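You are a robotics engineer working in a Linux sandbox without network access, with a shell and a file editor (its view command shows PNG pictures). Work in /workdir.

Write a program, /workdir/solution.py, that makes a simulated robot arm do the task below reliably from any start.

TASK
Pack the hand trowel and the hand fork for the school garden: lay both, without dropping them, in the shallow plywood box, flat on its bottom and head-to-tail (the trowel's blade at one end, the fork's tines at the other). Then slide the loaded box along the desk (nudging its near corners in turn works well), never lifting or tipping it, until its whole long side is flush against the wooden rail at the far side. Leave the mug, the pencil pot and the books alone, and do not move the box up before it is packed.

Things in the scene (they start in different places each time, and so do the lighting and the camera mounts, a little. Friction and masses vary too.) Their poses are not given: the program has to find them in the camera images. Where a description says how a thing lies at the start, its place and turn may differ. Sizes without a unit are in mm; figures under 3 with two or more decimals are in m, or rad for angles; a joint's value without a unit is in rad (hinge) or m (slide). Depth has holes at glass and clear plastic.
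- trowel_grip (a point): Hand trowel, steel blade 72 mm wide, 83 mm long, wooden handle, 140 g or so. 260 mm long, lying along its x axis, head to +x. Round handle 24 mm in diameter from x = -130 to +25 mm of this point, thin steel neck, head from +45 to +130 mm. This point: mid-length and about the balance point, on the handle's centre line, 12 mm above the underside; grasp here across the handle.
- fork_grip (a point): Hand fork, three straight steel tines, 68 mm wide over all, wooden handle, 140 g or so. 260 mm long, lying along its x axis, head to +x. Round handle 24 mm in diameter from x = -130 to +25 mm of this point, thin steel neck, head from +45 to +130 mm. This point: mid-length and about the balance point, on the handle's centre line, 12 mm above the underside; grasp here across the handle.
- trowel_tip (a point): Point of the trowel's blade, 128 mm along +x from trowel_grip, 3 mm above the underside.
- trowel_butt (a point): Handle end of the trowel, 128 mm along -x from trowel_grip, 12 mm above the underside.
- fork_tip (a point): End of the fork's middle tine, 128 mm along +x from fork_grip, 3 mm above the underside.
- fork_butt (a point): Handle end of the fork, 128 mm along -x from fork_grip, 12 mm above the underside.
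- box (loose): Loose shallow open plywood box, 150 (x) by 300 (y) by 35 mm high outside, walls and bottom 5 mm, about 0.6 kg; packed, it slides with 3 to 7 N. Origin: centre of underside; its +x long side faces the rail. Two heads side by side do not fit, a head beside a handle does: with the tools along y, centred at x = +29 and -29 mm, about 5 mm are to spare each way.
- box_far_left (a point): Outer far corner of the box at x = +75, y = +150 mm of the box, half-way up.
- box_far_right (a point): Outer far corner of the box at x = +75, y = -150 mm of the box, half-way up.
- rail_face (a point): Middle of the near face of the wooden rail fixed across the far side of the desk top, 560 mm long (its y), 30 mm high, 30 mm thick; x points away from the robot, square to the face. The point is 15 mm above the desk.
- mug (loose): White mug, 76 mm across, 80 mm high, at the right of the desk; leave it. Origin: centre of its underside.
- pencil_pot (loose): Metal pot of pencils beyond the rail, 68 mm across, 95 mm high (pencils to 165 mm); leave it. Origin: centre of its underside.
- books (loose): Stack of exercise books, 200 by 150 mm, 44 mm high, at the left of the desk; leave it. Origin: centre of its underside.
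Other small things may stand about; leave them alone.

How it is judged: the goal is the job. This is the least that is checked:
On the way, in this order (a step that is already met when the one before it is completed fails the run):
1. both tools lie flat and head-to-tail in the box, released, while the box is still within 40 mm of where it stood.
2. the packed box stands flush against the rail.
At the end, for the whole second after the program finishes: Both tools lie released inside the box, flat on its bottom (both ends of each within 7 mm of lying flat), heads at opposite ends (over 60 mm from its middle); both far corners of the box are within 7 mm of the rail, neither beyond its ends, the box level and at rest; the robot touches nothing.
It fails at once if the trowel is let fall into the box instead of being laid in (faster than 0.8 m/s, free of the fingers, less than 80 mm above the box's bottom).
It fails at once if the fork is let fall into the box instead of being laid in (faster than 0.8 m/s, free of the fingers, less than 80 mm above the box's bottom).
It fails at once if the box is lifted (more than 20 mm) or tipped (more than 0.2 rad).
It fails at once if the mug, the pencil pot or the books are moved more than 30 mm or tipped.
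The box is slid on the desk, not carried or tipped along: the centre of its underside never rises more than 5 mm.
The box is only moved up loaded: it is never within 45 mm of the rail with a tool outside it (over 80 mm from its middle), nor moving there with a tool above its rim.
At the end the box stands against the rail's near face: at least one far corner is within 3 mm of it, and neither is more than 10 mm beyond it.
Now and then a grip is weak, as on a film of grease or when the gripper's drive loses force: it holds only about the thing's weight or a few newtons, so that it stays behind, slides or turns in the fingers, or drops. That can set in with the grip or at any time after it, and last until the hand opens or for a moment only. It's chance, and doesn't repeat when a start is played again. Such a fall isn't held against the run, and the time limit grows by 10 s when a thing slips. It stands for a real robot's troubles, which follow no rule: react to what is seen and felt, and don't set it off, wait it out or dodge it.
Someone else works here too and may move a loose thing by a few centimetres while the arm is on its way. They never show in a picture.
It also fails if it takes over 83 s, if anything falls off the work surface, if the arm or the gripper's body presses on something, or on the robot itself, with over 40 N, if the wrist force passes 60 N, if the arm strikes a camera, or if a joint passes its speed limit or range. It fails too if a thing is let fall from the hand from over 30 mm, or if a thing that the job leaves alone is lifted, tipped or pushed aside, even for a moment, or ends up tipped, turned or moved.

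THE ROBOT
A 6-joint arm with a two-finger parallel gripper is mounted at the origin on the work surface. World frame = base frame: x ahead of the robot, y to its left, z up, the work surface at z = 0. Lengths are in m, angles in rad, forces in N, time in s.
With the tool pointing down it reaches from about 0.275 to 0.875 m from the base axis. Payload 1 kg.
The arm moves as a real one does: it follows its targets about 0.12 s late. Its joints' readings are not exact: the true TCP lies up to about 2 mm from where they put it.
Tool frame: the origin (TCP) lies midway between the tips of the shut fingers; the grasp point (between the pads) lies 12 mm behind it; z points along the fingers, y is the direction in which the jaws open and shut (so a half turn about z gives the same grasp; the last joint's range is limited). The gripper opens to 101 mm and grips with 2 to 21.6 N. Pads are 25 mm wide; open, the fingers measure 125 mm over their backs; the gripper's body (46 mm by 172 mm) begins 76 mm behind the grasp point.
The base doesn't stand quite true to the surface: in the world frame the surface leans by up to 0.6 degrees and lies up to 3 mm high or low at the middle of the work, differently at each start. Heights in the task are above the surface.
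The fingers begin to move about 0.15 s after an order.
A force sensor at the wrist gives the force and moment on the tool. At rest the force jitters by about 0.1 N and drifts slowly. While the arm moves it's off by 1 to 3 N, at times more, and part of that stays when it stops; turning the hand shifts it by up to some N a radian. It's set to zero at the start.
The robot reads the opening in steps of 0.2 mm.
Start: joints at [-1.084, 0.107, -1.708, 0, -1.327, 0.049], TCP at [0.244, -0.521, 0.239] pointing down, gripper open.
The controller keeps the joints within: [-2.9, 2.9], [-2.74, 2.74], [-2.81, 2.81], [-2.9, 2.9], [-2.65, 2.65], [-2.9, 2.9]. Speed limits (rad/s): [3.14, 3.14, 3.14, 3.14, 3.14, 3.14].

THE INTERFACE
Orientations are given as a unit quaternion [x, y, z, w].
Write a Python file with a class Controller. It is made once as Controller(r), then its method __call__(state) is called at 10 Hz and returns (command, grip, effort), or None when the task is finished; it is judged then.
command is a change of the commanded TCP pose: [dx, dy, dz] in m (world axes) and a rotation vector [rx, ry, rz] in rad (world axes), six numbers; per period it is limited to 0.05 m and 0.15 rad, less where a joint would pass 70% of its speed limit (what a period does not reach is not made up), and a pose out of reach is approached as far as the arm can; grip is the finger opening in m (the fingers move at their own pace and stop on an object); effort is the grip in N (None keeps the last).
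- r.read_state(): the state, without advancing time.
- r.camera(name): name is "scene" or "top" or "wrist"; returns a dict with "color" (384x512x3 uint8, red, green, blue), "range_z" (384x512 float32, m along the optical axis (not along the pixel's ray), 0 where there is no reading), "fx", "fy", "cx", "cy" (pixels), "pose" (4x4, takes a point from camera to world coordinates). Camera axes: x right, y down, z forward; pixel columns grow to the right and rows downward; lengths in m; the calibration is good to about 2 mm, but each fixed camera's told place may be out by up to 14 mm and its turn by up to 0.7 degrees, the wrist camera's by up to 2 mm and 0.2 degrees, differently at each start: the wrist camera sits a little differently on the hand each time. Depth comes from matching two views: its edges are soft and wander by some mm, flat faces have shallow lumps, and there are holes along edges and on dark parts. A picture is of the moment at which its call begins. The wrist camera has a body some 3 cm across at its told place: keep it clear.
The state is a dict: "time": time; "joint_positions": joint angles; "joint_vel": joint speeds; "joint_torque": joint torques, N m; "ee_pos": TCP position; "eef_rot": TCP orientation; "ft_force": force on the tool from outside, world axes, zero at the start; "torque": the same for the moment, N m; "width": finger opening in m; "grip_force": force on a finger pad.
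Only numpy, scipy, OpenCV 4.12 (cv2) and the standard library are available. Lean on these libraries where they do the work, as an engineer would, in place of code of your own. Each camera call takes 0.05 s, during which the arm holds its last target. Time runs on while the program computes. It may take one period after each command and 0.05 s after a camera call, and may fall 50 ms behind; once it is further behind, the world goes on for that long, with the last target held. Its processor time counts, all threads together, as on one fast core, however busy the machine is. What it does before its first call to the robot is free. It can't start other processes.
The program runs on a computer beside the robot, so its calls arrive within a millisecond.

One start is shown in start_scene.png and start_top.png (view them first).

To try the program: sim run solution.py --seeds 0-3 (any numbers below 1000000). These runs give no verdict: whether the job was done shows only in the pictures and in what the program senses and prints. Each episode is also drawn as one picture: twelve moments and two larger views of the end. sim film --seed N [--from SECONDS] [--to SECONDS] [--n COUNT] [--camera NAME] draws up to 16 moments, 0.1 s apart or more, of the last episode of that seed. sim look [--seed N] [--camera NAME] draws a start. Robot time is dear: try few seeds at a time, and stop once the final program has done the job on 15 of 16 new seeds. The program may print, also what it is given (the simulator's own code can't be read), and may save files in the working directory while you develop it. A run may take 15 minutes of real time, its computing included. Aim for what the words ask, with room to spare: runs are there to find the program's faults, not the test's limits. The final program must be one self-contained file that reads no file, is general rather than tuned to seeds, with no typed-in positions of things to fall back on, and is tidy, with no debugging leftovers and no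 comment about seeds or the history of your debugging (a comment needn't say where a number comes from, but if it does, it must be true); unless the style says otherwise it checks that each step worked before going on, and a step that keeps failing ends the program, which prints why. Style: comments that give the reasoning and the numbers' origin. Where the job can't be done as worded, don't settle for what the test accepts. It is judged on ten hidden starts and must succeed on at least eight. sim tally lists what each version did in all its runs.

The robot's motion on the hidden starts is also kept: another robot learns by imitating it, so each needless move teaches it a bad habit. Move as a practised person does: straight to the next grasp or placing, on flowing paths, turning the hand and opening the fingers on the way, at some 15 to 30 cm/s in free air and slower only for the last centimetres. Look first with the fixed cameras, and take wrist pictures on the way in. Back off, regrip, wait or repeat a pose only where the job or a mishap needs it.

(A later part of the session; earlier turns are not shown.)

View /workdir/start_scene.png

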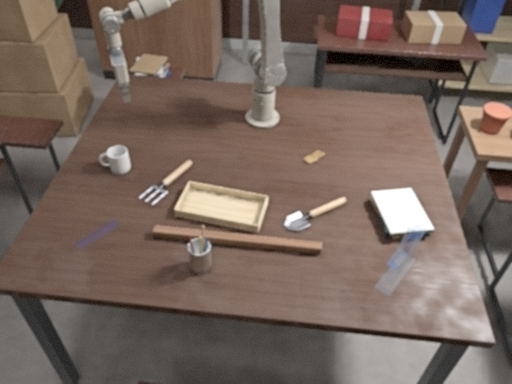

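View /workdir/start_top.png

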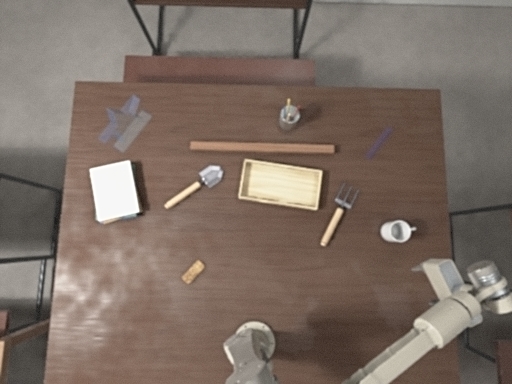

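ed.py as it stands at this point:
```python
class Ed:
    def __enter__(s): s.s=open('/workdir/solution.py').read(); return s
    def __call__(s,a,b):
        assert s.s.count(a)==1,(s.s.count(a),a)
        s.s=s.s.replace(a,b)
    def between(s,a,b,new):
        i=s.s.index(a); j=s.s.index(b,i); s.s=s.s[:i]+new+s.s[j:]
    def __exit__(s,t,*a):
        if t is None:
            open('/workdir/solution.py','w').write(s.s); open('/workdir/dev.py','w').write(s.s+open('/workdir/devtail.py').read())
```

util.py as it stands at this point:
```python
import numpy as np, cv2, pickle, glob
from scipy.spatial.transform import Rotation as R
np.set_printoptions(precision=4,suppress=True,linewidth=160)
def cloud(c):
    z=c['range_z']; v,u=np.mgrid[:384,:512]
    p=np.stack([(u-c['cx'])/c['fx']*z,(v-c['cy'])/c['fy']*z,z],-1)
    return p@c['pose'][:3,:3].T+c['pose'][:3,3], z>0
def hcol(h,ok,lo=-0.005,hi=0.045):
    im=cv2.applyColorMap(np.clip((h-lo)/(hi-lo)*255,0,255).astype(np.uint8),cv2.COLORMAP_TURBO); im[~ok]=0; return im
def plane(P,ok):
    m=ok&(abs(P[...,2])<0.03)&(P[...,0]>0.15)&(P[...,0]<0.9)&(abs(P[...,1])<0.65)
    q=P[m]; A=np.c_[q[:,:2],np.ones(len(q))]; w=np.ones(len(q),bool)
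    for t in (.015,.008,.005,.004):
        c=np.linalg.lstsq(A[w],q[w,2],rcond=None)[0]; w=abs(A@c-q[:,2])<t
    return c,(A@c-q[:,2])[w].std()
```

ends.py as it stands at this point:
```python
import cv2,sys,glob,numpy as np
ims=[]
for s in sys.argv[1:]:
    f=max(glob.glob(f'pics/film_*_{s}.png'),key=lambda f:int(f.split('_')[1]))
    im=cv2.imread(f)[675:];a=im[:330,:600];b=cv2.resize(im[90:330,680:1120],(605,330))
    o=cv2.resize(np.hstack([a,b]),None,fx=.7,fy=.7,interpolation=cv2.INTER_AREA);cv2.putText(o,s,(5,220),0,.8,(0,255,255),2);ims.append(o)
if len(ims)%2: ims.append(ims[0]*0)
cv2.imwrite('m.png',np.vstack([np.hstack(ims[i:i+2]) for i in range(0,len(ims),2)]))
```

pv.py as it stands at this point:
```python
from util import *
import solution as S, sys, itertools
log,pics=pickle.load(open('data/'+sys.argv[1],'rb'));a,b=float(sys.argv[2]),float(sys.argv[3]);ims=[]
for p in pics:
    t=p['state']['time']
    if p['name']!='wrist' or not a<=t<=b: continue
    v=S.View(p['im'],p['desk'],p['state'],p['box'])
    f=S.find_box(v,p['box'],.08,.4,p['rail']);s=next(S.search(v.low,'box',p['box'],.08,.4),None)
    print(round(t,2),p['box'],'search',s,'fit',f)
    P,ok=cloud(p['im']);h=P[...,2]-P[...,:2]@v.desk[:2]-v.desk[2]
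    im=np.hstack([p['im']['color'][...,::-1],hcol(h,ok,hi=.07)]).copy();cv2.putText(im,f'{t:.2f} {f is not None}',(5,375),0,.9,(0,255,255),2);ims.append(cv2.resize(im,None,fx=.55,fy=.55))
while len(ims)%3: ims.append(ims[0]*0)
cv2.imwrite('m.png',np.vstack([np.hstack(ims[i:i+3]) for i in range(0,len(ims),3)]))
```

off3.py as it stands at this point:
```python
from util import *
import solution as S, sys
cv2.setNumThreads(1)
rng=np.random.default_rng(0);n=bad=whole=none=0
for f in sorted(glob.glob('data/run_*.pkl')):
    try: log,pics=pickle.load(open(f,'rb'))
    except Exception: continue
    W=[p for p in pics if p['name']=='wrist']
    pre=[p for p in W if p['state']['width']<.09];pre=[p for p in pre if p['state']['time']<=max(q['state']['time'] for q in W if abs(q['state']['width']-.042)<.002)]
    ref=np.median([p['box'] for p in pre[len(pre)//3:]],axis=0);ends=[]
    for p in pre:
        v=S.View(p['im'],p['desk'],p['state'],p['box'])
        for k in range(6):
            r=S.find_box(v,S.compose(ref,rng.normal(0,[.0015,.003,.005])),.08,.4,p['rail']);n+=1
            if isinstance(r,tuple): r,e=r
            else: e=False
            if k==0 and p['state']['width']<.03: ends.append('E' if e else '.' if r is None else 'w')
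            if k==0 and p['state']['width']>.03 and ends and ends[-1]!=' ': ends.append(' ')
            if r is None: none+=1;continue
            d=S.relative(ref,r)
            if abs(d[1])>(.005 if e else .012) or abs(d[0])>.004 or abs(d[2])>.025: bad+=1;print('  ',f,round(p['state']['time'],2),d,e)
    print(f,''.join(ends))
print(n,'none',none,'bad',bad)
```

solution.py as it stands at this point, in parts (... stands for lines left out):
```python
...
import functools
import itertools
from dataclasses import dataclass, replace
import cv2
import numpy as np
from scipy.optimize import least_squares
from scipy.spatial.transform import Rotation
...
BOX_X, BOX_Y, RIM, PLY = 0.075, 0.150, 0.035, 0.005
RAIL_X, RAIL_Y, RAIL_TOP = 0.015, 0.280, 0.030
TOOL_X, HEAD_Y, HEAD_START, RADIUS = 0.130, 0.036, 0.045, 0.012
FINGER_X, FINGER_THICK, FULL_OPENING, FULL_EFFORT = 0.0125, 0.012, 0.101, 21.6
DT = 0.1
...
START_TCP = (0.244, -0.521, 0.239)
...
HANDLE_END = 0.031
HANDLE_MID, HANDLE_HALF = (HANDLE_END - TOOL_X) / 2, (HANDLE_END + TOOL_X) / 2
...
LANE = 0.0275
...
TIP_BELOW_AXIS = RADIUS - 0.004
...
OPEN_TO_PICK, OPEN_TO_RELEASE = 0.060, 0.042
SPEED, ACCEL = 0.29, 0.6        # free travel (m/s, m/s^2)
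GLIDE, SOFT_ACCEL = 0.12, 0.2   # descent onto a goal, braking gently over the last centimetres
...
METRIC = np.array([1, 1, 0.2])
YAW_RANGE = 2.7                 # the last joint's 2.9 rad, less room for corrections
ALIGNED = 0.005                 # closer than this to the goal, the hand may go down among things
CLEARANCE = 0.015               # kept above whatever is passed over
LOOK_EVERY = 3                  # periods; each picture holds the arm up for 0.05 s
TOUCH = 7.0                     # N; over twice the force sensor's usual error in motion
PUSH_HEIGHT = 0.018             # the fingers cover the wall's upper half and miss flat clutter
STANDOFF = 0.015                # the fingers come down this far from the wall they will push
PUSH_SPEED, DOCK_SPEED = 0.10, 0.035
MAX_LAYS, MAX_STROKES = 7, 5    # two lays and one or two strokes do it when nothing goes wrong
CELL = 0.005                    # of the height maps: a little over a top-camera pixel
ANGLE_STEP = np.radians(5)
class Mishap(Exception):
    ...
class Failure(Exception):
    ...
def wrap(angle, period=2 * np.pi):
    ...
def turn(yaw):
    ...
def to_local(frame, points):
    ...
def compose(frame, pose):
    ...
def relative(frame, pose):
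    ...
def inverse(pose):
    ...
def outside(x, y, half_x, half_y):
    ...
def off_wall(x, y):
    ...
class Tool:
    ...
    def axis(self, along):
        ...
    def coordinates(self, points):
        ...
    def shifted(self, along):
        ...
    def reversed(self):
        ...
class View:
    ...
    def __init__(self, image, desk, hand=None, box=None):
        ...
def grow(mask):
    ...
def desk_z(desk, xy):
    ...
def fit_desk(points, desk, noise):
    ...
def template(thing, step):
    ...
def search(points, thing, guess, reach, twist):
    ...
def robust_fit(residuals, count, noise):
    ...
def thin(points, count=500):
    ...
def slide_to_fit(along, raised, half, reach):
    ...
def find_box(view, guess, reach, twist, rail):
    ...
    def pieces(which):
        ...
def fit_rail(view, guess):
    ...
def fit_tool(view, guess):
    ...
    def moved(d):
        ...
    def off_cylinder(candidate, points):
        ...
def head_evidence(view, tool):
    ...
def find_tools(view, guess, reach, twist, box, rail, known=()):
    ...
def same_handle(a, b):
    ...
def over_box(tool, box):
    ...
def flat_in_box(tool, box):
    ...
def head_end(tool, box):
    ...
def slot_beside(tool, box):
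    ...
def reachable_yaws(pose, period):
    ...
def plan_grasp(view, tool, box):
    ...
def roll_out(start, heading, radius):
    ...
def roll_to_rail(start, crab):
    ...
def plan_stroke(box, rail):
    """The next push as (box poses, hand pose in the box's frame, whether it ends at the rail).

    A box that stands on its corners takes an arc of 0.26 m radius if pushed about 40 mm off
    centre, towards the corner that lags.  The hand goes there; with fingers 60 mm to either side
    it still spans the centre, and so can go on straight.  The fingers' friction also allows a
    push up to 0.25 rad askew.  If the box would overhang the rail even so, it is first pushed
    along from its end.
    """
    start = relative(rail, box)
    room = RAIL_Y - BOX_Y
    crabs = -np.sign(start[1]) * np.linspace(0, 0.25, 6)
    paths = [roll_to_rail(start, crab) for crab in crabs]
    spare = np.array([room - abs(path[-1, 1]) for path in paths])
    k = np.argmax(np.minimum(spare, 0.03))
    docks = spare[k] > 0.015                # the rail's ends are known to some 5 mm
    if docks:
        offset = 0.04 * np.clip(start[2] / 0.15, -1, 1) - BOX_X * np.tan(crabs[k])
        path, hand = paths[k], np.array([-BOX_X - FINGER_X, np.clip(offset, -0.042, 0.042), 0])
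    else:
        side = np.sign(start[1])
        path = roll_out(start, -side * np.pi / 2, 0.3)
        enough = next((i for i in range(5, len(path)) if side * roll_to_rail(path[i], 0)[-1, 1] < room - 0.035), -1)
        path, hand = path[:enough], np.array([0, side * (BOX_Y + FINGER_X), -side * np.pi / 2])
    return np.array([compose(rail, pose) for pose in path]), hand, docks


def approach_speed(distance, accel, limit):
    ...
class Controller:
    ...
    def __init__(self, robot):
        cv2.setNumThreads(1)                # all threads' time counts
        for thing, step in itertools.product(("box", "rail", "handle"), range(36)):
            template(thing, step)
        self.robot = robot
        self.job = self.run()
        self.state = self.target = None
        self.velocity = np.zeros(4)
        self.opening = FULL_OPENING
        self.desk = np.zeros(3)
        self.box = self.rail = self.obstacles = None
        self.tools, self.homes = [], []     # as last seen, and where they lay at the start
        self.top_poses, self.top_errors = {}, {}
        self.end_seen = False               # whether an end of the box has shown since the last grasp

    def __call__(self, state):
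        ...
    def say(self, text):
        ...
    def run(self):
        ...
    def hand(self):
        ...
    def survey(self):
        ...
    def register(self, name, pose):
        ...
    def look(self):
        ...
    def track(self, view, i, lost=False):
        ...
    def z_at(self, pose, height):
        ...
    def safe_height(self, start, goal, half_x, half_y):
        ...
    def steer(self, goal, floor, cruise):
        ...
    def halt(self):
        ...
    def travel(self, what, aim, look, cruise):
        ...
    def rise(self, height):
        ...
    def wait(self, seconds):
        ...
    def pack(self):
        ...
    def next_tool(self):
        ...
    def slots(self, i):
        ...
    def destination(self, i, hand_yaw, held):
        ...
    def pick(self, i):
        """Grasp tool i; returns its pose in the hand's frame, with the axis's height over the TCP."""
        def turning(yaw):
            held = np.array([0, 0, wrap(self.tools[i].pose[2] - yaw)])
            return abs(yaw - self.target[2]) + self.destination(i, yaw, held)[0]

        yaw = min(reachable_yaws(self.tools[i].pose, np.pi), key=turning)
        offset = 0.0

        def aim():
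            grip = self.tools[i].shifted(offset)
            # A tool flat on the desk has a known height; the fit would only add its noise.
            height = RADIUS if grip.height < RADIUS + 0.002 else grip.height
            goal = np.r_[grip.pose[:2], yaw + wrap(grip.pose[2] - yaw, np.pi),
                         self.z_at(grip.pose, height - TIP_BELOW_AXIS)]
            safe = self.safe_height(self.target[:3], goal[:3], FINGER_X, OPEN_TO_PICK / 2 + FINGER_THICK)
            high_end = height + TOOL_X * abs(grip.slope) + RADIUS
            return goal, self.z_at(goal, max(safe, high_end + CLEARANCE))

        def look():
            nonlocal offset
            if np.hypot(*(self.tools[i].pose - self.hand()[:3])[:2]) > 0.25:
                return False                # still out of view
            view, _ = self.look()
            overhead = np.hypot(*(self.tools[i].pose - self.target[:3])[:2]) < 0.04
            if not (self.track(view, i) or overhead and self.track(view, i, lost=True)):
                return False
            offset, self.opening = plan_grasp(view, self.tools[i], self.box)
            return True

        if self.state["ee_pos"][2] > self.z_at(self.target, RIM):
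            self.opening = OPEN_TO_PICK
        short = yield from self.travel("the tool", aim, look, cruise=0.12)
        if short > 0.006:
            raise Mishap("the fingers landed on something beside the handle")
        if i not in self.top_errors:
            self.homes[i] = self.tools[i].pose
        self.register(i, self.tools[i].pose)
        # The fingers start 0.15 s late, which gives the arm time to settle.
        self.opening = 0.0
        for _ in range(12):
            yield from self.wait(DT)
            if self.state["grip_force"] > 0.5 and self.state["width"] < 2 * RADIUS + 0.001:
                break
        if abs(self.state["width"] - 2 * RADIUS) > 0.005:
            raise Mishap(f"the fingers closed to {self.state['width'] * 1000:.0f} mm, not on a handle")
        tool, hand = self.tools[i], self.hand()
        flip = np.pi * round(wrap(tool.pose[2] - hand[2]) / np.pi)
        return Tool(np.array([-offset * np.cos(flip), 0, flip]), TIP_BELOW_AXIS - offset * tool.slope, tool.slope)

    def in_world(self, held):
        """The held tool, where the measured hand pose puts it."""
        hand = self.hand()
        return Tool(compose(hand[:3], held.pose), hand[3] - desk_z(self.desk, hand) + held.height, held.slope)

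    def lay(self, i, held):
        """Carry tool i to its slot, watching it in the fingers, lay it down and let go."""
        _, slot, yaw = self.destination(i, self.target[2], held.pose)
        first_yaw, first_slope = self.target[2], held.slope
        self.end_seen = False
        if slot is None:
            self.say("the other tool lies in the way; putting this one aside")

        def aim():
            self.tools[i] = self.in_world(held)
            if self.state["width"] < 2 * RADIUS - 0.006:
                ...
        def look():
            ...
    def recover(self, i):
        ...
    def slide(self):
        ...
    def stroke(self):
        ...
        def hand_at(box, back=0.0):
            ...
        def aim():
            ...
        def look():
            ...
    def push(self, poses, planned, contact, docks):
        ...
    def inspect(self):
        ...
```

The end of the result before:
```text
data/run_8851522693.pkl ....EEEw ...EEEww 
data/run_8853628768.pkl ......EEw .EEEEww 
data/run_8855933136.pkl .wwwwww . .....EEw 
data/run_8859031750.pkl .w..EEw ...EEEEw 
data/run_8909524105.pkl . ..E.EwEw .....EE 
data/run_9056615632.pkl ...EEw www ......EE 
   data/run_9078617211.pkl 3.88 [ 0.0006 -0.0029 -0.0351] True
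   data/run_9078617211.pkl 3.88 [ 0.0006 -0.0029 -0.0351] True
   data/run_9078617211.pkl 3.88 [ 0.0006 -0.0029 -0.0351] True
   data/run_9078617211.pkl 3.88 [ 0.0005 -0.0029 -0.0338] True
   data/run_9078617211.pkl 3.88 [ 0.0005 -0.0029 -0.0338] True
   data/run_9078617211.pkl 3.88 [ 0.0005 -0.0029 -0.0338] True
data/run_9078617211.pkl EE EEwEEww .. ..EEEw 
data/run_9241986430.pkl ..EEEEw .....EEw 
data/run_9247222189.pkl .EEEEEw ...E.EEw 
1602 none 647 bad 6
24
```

```bash
cd /workdir; sed -i 's/f=S.find_box(v,p\[.box.\],.08,.4,p\[.rail.\]);/f,e=S.find_box(v,p["box"],.08,.4,p["rail"]);/; s/{f is not None}/{f is not None} {e}/' pv.py; python3 pv.py run_8855933136.pkl 0 6.5
```

View /workdir/m.png

```text
0.78 [ 0.4384 -0.0947 -0.2952] search [ 0.4334 -0.0897 -0.3491] fit None
1.13 [ 0.4296 -0.0916 -0.2998] search [ 0.4346 -0.0916 -0.3491] fit [ 0.429  -0.0912 -0.2994]
1.48 [ 0.429  -0.0912 -0.2994] search [ 0.424  -0.0912 -0.2618] fit [ 0.4304 -0.0913 -0.3037]
1.83 [ 0.4304 -0.0913 -0.3037] search [ 0.4254 -0.0913 -0.2618] fit [ 0.4308 -0.0914 -0.3056]
3.38 [ 0.4308 -0.0914 -0.3056] search [ 0.4108 -0.1364 -0.2618] fit None
3.73 [ 0.431  -0.0915 -0.3089] search [ 0.426  -0.0915 -0.2618] fit [ 0.4307 -0.0914 -0.3055]
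4.08 [ 0.4309 -0.0908 -0.3055] search [ 0.4259 -0.0958 -0.2618] fit [ 0.4312 -0.0909 -0.3075]
4.43 [ 0.4312 -0.0909 -0.3075] search [ 0.4312 -0.0909 -0.3491] fit [ 0.4313 -0.0909 -0.3026]
4.78 [ 0.4313 -0.0909 -0.3026] search [ 0.4313 -0.0859 -0.3491] fit [ 0.4317 -0.091  -0.3047]
5.13 [ 0.432  -0.09   -0.3047] search [ 0.432  -0.09   -0.2618] fit [ 0.4318 -0.0899 -0.3046]
5.48 [ 0.4318 -0.0899 -0.3046] search [ 0.4268 -0.0949 -0.3491] fit [ 0.4318 -0.0899 -0.3062]
```

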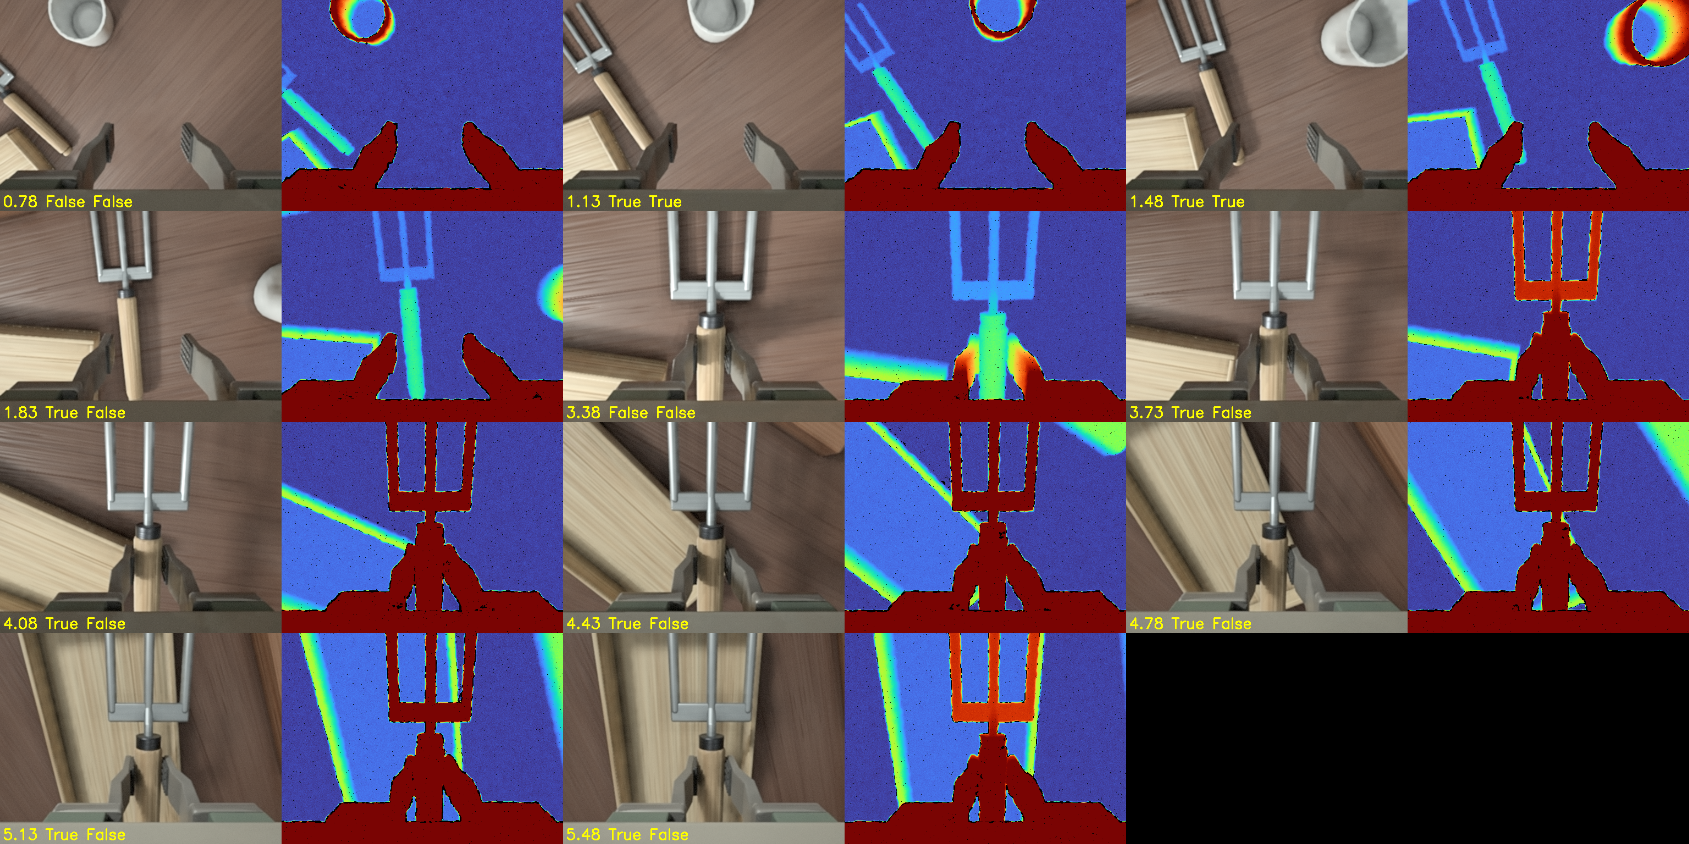

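```bash
cd /workdir; python3 - <<'E'
from ed import Ed
with Ed() as rep:
    rep("        first_yaw, first_slope = self.target[2], held.slope\n        self.end_seen = False\n","        first_yaw, first_slope = self.target[2], held.slope\n")
    rep("        offset = 0.0\n","        offset, self.end_seen = 0.0, False\n")
    rep("since the last grasp","since setting out for a tool")
E
python3 - <<'E'
from util import *
import solution as N, dev3 as O
cv2.setNumThreads(1);rng=np.random.default_rng(1);tot=[0,0,0]
for f in sorted(glob.glob('data/run_*.pkl')):
    try: log,pics=pickle.load(open(f,'rb'))
    except Exception: continue
    for p in pics:
        st=p['state']
        if p['name']!='wrist' or st['width']>.05 or np.hypot(*(st['ee_pos'][:2]-p['box'][:2]))>.06 or st['time']<9: continue
        v=N.View(p['im'],p['desk'],st,p['box']);o=[];n=[]
        for k in range(60):
            g=N.compose(p['box'],rng.normal(0,[.002,.003,.01]))
            for r,l in ((O.find_box(v,g,.08,.4,p['rail']),o),(N.find_box(v,g,.08,.4,p['rail'])[0],n)):
                if r is not None and abs(N.relative(p['box'],r)[1])>.012: l.append(round(N.relative(p['box'],r)[1].item(),3))
        tot[0]+=60;tot[1]+=len(o);tot[2]+=len(n)
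        if o or n: print(f,round(st['time'],2),'old',o[:6],len(o),'new',n[:6],len(n))
print(tot)
E
```

```text
data/run_8851522693.pkl 13.39 old [0.032, 0.032, 0.031] 3 new [] 0
data/run_8851522693.pkl 15.14 old [-0.044] 1 new [] 0
data/run_8853628768.pkl 15.31 old [0.04, 0.042, 0.04, 0.042] 4 new [] 0
data/run_9241986430.pkl 13.34 old [-0.023] 1 new [] 0
data/run_9247222189.pkl 13.71 old [-0.017, -0.018, -0.017, -0.017, -0.017, -0.017] 16 new [] 0
[2460, 25, 0]
```

```bash
cd /workdir; cat > inject3.py <<'E'

_Dev = Controller
class Controller(_Dev):
    """Corrupts the box's lengthwise position once, just before the second tool is laid."""
    hit = False
    def __call__(s, st):
        if not s.hit and s.box is not None and st['time'] > 10 and s.opening == 0 and np.hypot(*(st['ee_pos'][:2] - s.box[:2])) < 0.05:
            s.hit = True; s.box = compose(s.box, (0, -0.026, 0)); s.say('INJECT box error')
        return super().__call__(st)
E
rm data/run_*; cat dev.py inject3.py > devi.py; sim run devi.py --seeds 105 | grep -v drawn; cat dev.py inject.py > devi.py; sim run devi.py --seeds 18,19 | grep -v drawn; python3 ends.py 105 18 19
```

View /workdir/m.png

```text
seed 105: ran (35.88 s, 0.12 s of it while the program computed)
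  peaks (forces smoothed over 0.04 s; joint_speed as a share of its limit): {'wrist_N': 20.23, 'joint_speed': 0.45}; upsets: ['trowel was moved 29 mm at 11.0 s']
  printed:
      3.7 s  the tool slipped out of the fingers; trying again
     15.7 s  INJECT box error
     17.5 s  the tool does not lie flat; laying it again
     18.8 s  the other tool lies in the way; putting this one aside
     29.0 s  both tools lie flat and head-to-tail in the box
     34.5 s  far corners -1.3 and -0.8 mm from the rail, 61 mm within its ends
     34.5 s  done
    run_9591730047.pkl
    tools in box [([0.0282, 0.001, 1.5693], 0.0165, -0.001), ([-0.0278, 0.0004, -1.5667], 0.0163, -0.001)] {1: [-0.013, -0.023], 'box': [-0.016, -0.018], 0: [0.003, 0.001]}
1 run
seed 18: ran (37.48 s, 0.23 s of it while the program computed)
  peaks (forces smoothed over 0.04 s; joint_speed as a share of its limit): {'wrist_N': 16.34, 'joint_speed': 0.45}; upsets: ['trowel was moved 35 mm at 6.5 s']
  printed:
      4.9 s  INJECT drop at 0.057
      5.1 s  the tool slipped out of the fingers; trying again
     10.8 s  INJECT drop at 0.109
     11.0 s  the tool slipped out of the fingers; trying again
     13.4 s  the other tool lies in the way; putting this one aside
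     29.5 s  both tools lie flat and head-to-tail in the box
     36.1 s  far corners -1.0 and -0.9 mm from the rail, 34 mm within its ends
     36.1 s  done
    run_9665731702.pkl
    tools in box [([0.0282, 0.0011, -1.5672], 0.0167, 0.002), ([-0.0266, 0.0001, 1.5699], 0.0167, 0.001)] {1: [-0.006, -0.004], 0: [0.014, 0.012], 'box': [-0.005, -0.005]}
seed 19: ran (29.4 s, 0.15 s of it while the program computed)
  peaks (forces smoothed over 0.04 s; joint_speed as a share of its limit): {'wrist_N': 16.32, 'joint_speed': 0.47}
  printed:
      5.4 s  INJECT drop at 0.044
      5.7 s  the tool slipped out of the fingers; trying again
     16.9 s  INJECT drop at 0.116
     17.1 s  the tool slipped out of the fingers; trying again
     22.4 s  both tools lie flat and head-to-tail in the box
     28.0 s  far corners -1.3 and -2.1 mm from the rail, 71 mm within its ends
     28.0 s  done
    run_9651774971.pkl
    tools in box [([-0.0285, 0.0022, -1.5778], 0.0162, 0.001), ([0.0316, 0.0002, 1.5396], 0.0163, 0.001)] {1: [0.006, -0.017], 'box': [-0.011, -0.016], 0: [-0.014, -0.012]}
2 run
```

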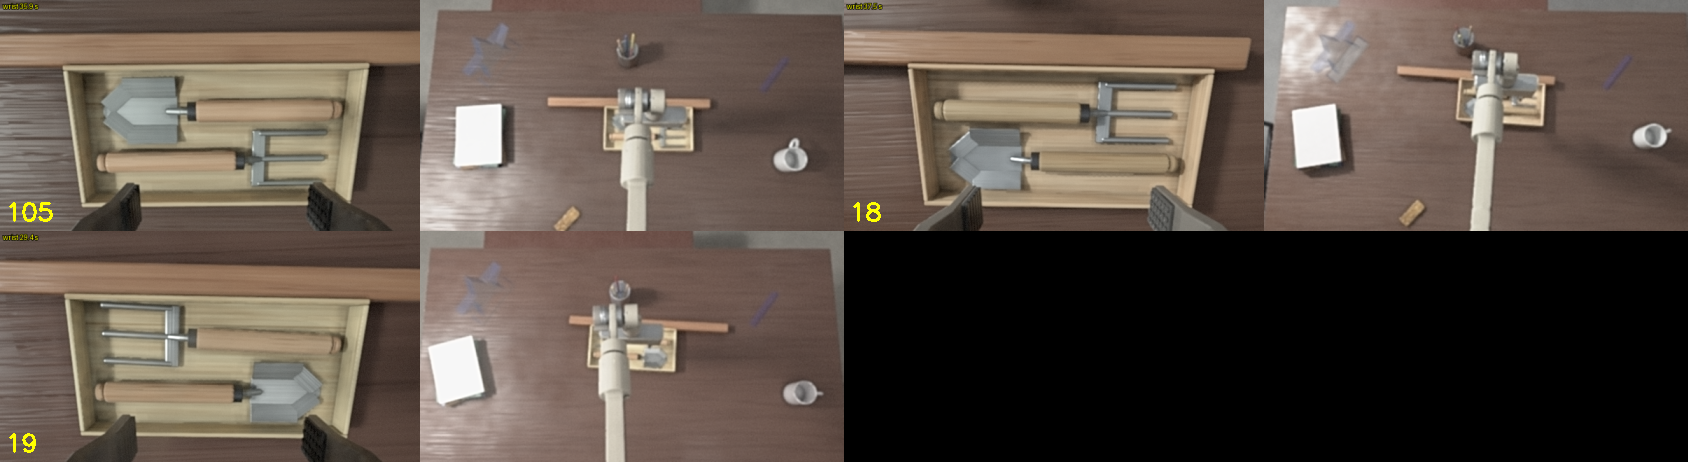

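```bash
cd /workdir; awk 'length>120' solution.py; md5sum solution.py; sim run solution.py --seeds 200-207 | grep -v drawn; python3 ends.py 200 201 202 203 204 205 206 207
```

View /workdir/m.png

```text
55b99227f1d8cf1082055a848fce8d0e  solution.py
seed 200: ran (21.82 s, 0.22 s of it while the program computed)
  peaks (forces smoothed over 0.04 s; joint_speed as a share of its limit): {'wrist_N': 14.56, 'joint_speed': 0.46}
  printed:
     14.2 s  both tools lie flat and head-to-tail in the box
     20.5 s  far corners -0.9 and -0.9 mm from the rail, 57 mm within its ends
     20.5 s  done
seed 201: ran (21.51 s, 0.26 s of it while the program computed)
  peaks (forces smoothed over 0.04 s; joint_speed as a share of its limit): {'wrist_N': 15.98, 'joint_speed': 0.45}
  printed:
     14.9 s  both tools lie flat and head-to-tail in the box
     20.2 s  far corners -0.5 and -0.5 mm from the rail, 100 mm within its ends
     20.2 s  done
seed 202: ran (20.78 s, 0.13 s of it while the program computed)
  peaks (forces smoothed over 0.04 s; joint_speed as a share of its limit): {'wrist_N': 21.22, 'joint_speed': 0.43}
  printed:
     14.1 s  both tools lie flat and head-to-tail in the box
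     19.4 s  far corners -1.5 and -1.2 mm from the rail, 30 mm within its ends
     19.4 s  done
seed 203: ran (25.08 s, 0.08 s of it while the program computed)
  peaks (forces smoothed over 0.04 s; joint_speed as a share of its limit): {'wrist_N': 12.93, 'joint_speed': 0.4}; upsets: ['trowel was moved 23 mm at 7.8 s']
  printed:
     13.6 s  both tools lie flat and head-to-tail in the box
     23.7 s  far corners -0.4 and -0.7 mm from the rail, 38 mm within its ends
     23.7 s  done
seed 204: ran (21.72 s, 0.12 s of it while the program computed)
  peaks (forces smoothed over 0.04 s; joint_speed as a share of its limit): {'wrist_N': 14.28, 'joint_speed': 0.44}
  printed:
     14.3 s  both tools lie flat and head-to-tail in the box
     20.4 s  far corners -1.0 and -0.8 mm from the rail, 82 mm within its ends
     20.4 s  done
seed 205: ran (21.05 s, 0.15 s of it while the program computed)
  peaks (forces smoothed over 0.04 s; joint_speed as a share of its limit): {'wrist_N': 19.28, 'joint_speed': 0.47}; upsets: ['trowel was moved 21 mm at 5.8 s']
  printed:
     13.8 s  both tools lie flat and head-to-tail in the box
     19.7 s  far corners -0.7 and -1.5 mm from the rail, 61 mm within its ends
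     19.7 s  done
seed 206: ran (23.18 s, 0.13 s of it while the program computed)
  peaks (forces smoothed over 0.04 s; joint_speed as a share of its limit): {'wrist_N': 14.62, 'joint_speed': 0.43}; upsets: ['trowel was moved 22 mm at 9.5 s']
  printed:
     15.9 s  both tools lie flat and head-to-tail in the box
     21.8 s  far corners -1.2 and -1.2 mm from the rail, 33 mm within its ends
     21.8 s  done
seed 207: ran (22.01 s, 0.16 s of it while the program computed)
  peaks (forces smoothed over 0.04 s; joint_speed as a share of its limit): {'wrist_N': 16.69, 'joint_speed': 0.45}; upsets: ['trowel was moved 16 mm at 7.7 s']
  printed:
     14.5 s  both tools lie flat and head-to-tail in the box
     20.7 s  far corners 0.4 and -0.9 mm from the rail, 104 mm within its ends
     20.7 s  done
8 run
```

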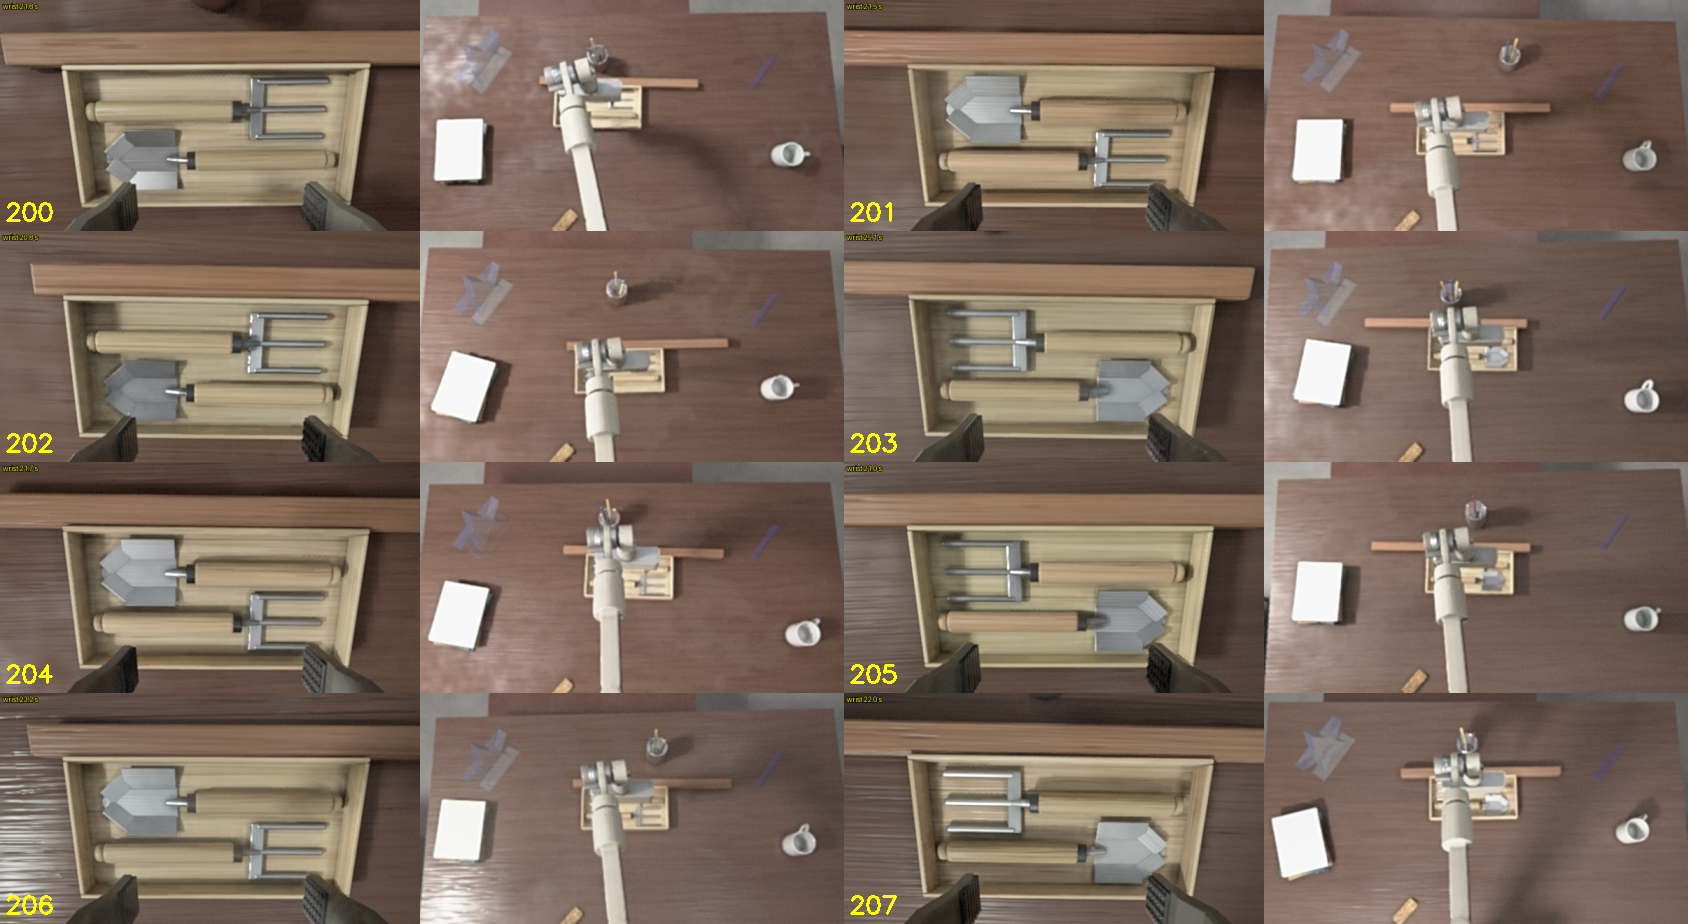

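```bash
cd /workdir && md5sum solution.py && sim run solution.py --seeds 208-215 | grep -v drawn; python3 ends.py 208 209 210 211 212 213 214 215
```

```text
55b99227f1d8cf1082055a848fce8d0e  solution.py
seed 208: ran (23.41 s, 0.11 s of it while the program computed)
  peaks (forces smoothed over 0.04 s; joint_speed as a share of its limit): {'wrist_N': 18.2, 'joint_speed': 0.4}
  printed:
     15.4 s  both tools lie flat and head-to-tail in the box
     22.1 s  far corners -0.5 and -1.3 mm from the rail, 82 mm within its ends
     22.1 s  done
seed 209: ran (21.28 s, 0.13 s of it while the program computed)
  peaks (forces smoothed over 0.04 s; joint_speed as a share of its limit): {'wrist_N': 17.23, 'joint_speed': 0.44}
  printed:
     14.6 s  both tools lie flat and head-to-tail in the box
     19.9 s  far corners -0.6 and -1.3 mm from the rail, 95 mm within its ends
     19.9 s  done
seed 210: ran (20.95 s, 0.15 s of it while the program computed)
  peaks (forces smoothed over 0.04 s; joint_speed as a share of its limit): {'wrist_N': 13.75, 'joint_speed': 0.44}; upsets: ['trowel was moved 23 mm at 1.4 s']
  printed:
     14.2 s  both tools lie flat and head-to-tail in the box
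     19.6 s  far corners -1.0 and -1.0 mm from the rail, 100 mm within its ends
     19.6 s  done
seed 211: ran (21.75 s, 0.15 s of it while the program computed)
  peaks (forces smoothed over 0.04 s; joint_speed as a share of its limit): {'wrist_N': 21.12, 'joint_speed': 0.44}; upsets: ['trowel was moved 22 mm at 8.1 s']
  printed:
     14.6 s  both tools lie flat and head-to-tail in the box
     20.4 s  far corners -0.8 and -0.9 mm from the rail, 45 mm within its ends
     20.4 s  done
seed 212: ran (23.09 s, 0.14 s of it while the program computed)
  peaks (forces smoothed over 0.04 s; joint_speed as a share of its limit): {'wrist_N': 17.07, 'joint_speed': 0.48}
  printed:
     15.1 s  both tools lie flat and head-to-tail in the box
     21.7 s  far corners -0.6 and -0.7 mm from the rail, 30 mm within its ends
     21.7 s  done
seed 213: ran (25.91 s, 0.26 s of it while the program computed)
  peaks (forces smoothed over 0.04 s; joint_speed as a share of its limit): {'wrist_N': 18.93, 'joint_speed': 0.42}
  printed:
     15.1 s  both tools lie flat and head-to-tail in the box
     24.6 s  far corners -1.2 and -1.2 mm from the rail, 33 mm within its ends
     24.6 s  done
seed 214: ran (21.29 s, 0.19 s of it while the program computed)
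  peaks (forces smoothed over 0.04 s; joint_speed as a share of its limit): {'wrist_N': 20.3, 'joint_speed': 0.45}; upsets: ['trowel was moved 24 mm at 8.3 s']
  printed:
     14.6 s  both tools lie flat and head-to-tail in the box
     19.9 s  far corners -0.9 and -1.2 mm from the rail, 69 mm within its ends
     19.9 s  done
seed 215: ran (21.48 s, 0.13 s of it while the program computed)
  peaks (forces smoothed over 0.04 s; joint_speed as a share of its limit): {'wrist_N': 18.14, 'joint_speed': 0.45}; upsets: ['trowel was moved 25 mm at 0.9 s']
  printed:
     14.3 s  both tools lie flat and head-to-tail in the box
     20.1 s  far corners -1.0 and -0.9 mm from the rail, 64 mm within its ends
     20.1 s  done
8 run
```

View /workdir/m.png

```bash
cd /workdir && sim tally | tail -40; grep -n -i -E "seed|debug|open\(|np\.load|imwrite|np\.save" solution.py; sed -n 1,40p solution.py; ls
```

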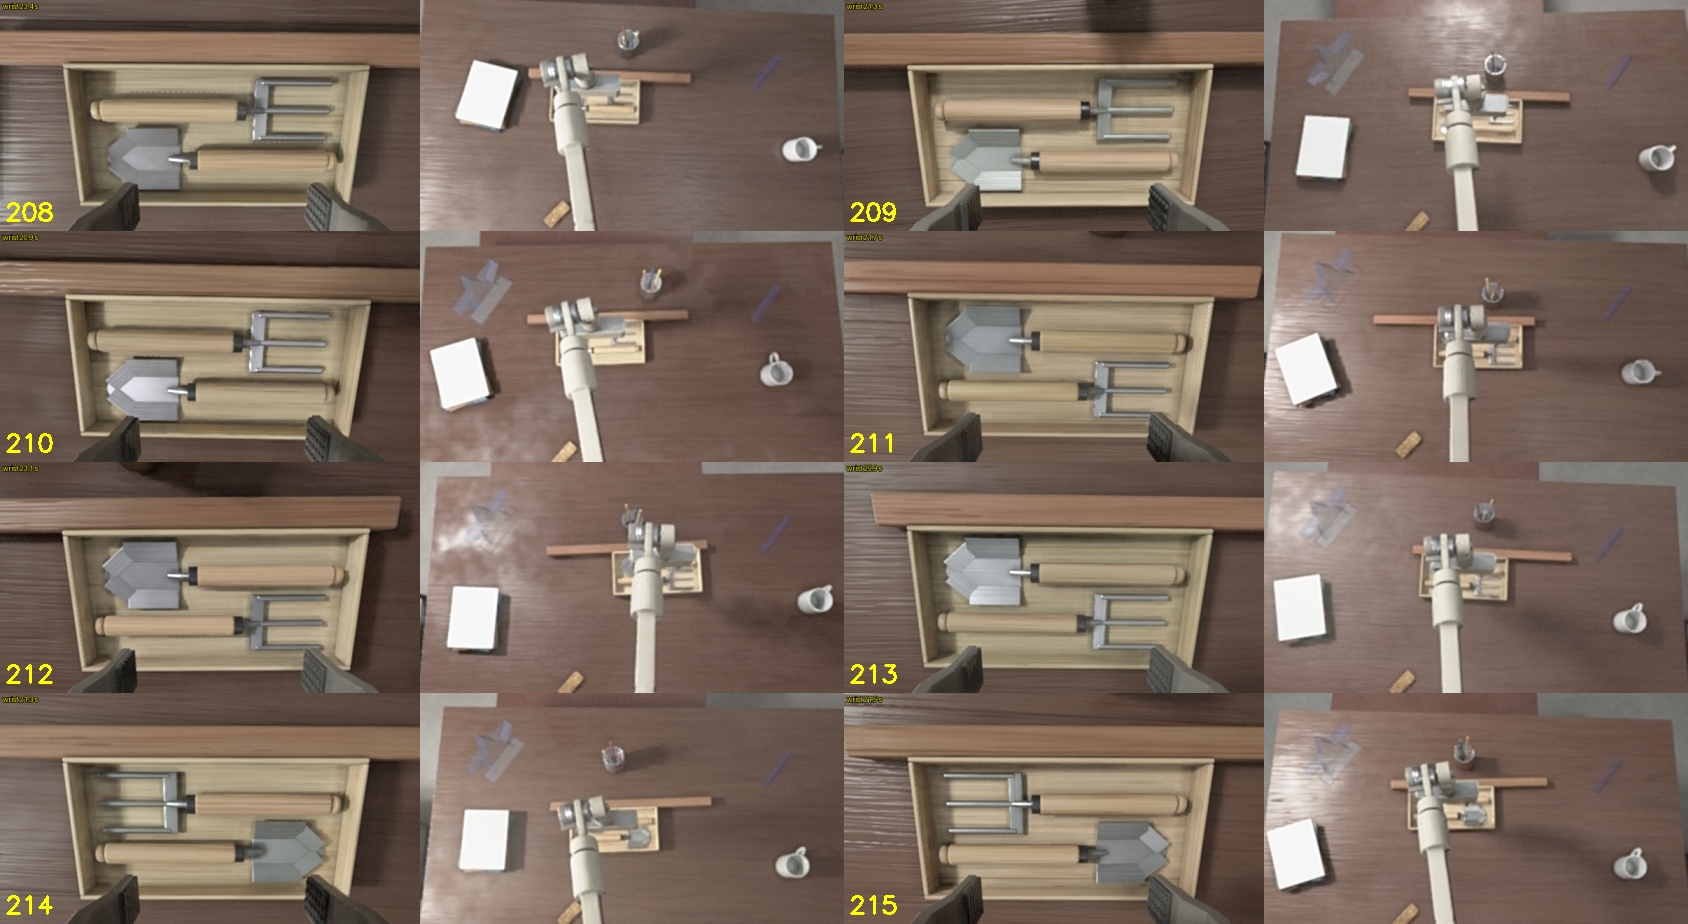

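```text
versions 1-3: 8 runs
version 4, dev.py: 4 runs, on seeds 4-7; peak wrist force 23 N, highest fall 2 mm, largest shift of a thing to be left alone 0 mm
version 5, dev.py: 6 runs, on seeds 8-13; peak wrist force 20 N, highest fall 0 mm, largest shift of a thing to be left alone 0 mm
version 6, devi.py: 4 runs, on seeds 14-17; peak wrist force 20 N, highest fall 34 mm, largest shift of a thing to be left alone 0 mm
version 7, devs.py: 24 runs, on seeds 20-43; peak wrist force 1 N, highest fall 0 mm, largest shift of a thing to be left alone 0 mm
version 8, dev.py: 4 runs, on seeds 27,30,40,50; peak wrist force 19 N, highest fall 16 mm, largest shift of a thing to be left alone 0 mm
version 9, devi.py: 1 runs, on seeds 35; peak wrist force 16 N, highest fall 9 mm, largest shift of a thing to be left alone 0 mm
version 10, devi.py: 2 runs, on seeds 29,42; peak wrist force 17 N, highest fall 27 mm, largest shift of a thing to be left alone 0 mm
version 11, solution.py: 8 runs, on seeds 100-107; peak wrist force 22 N, highest fall 0 mm, largest shift of a thing to be left alone 0 mm
version 12, dev3.py: 2 runs, on seeds 103,105; peak wrist force 19 N, highest fall 0 mm, largest shift of a thing to be left alone 0 mm
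version 13, devi.py: 1 runs, on seeds 105; peak wrist force 20 N, highest fall 0 mm, largest shift of a thing to be left alone 0 mm
version 14, devi.py: 2 runs, on seeds 18-19; peak wrist force 16 N, highest fall 49 mm, largest shift of a thing to be left alone 0 mm
version 15, solution.py as it stands: 16 runs, on seeds 200-215; peak wrist force 21 N, highest fall 0 mm, largest shift of a thing to be left alone 0 mm
"""Lay the trowel and the fork head-to-tail in the box, then slide the box flush to the rail.

The top camera finds everything roughly; wrist pictures taken on the way in correct each goal
while the arm keeps moving.  Things are recognised by their shape in the depth picture, which
the lighting does not change.  The two tools differ by only 4 mm in head width and are treated
alike.  The box is pushed with both fingers spread against a wall: two contacts steer it.

A planar pose is (x, y, yaw) and a hand pose (x, y, yaw, z), the fingers pointing down and the
yaw being that of the hand's x axis.  A "height" is above the desk, a "z" is in the world frame.
"""
import functools
import itertools
from dataclasses import dataclass, replace

import cv2
import numpy as np
from scipy.optimize import least_squares
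from scipy.spatial.transform import Rotation

# Sizes from the task (m); the _X and _Y figures are half sizes.
BOX_X, BOX_Y, RIM, PLY = 0.075, 0.150, 0.035, 0.005
RAIL_X, RAIL_Y, RAIL_TOP = 0.015, 0.280, 0.030
TOOL_X, HEAD_Y, HEAD_START, RADIUS = 0.130, 0.036, 0.045, 0.012
FINGER_X, FINGER_THICK, FULL_OPENING, FULL_EFFORT = 0.0125, 0.012, 0.101, 21.6
DT = 0.1
# Commands add up from the arm's start pose, which its first reading can miss by 10 mm.
START_TCP = (0.244, -0.521, 0.239)

# In wrist pictures a ferrule carries the handle's full thickness on from +25 to about +31 mm.
HANDLE_END = 0.031
HANDLE_MID, HANDLE_HALF = (HANDLE_END - TOOL_X) / 2, (HANDLE_END + TOOL_X) / 2
# Lanes this far either side of the box's middle leave a head 7 mm to the wall and to a handle.
LANE = 0.0275
# The fingertips stay 4 mm above what the handle lies on, as the TCP is only known to 2 mm.
TIP_BELOW_AXIS = RADIUS - 0.004
# Openings: 18 mm to spare on each side of a handle on the way in; on letting go in the box the
# fingers' backs stay 9 mm short of the wall and 10 mm short of the other handle.
OPEN_TO_PICK, OPEN_TO_RELEASE = 0.060, 0.042

SPEED, ACCEL = 0.29, 0.6        # free travel (m/s, m/s^2)
a.png
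b.png
coarse.py
data
dbg.py
dbg2.py
dev.py
dev3.py
devi.py
devs.py
devtail.py
ed.py
ends.py
inject.py
inject2.py
inject3.py
log.py
m.png
m2.png
o.txt
off1.py
off2.py
off3.py
pics
probe0.py
probe1.py
pv.py
solution.py
start_scene.png
start_top.png
stats.py
surv.py
util.py
```

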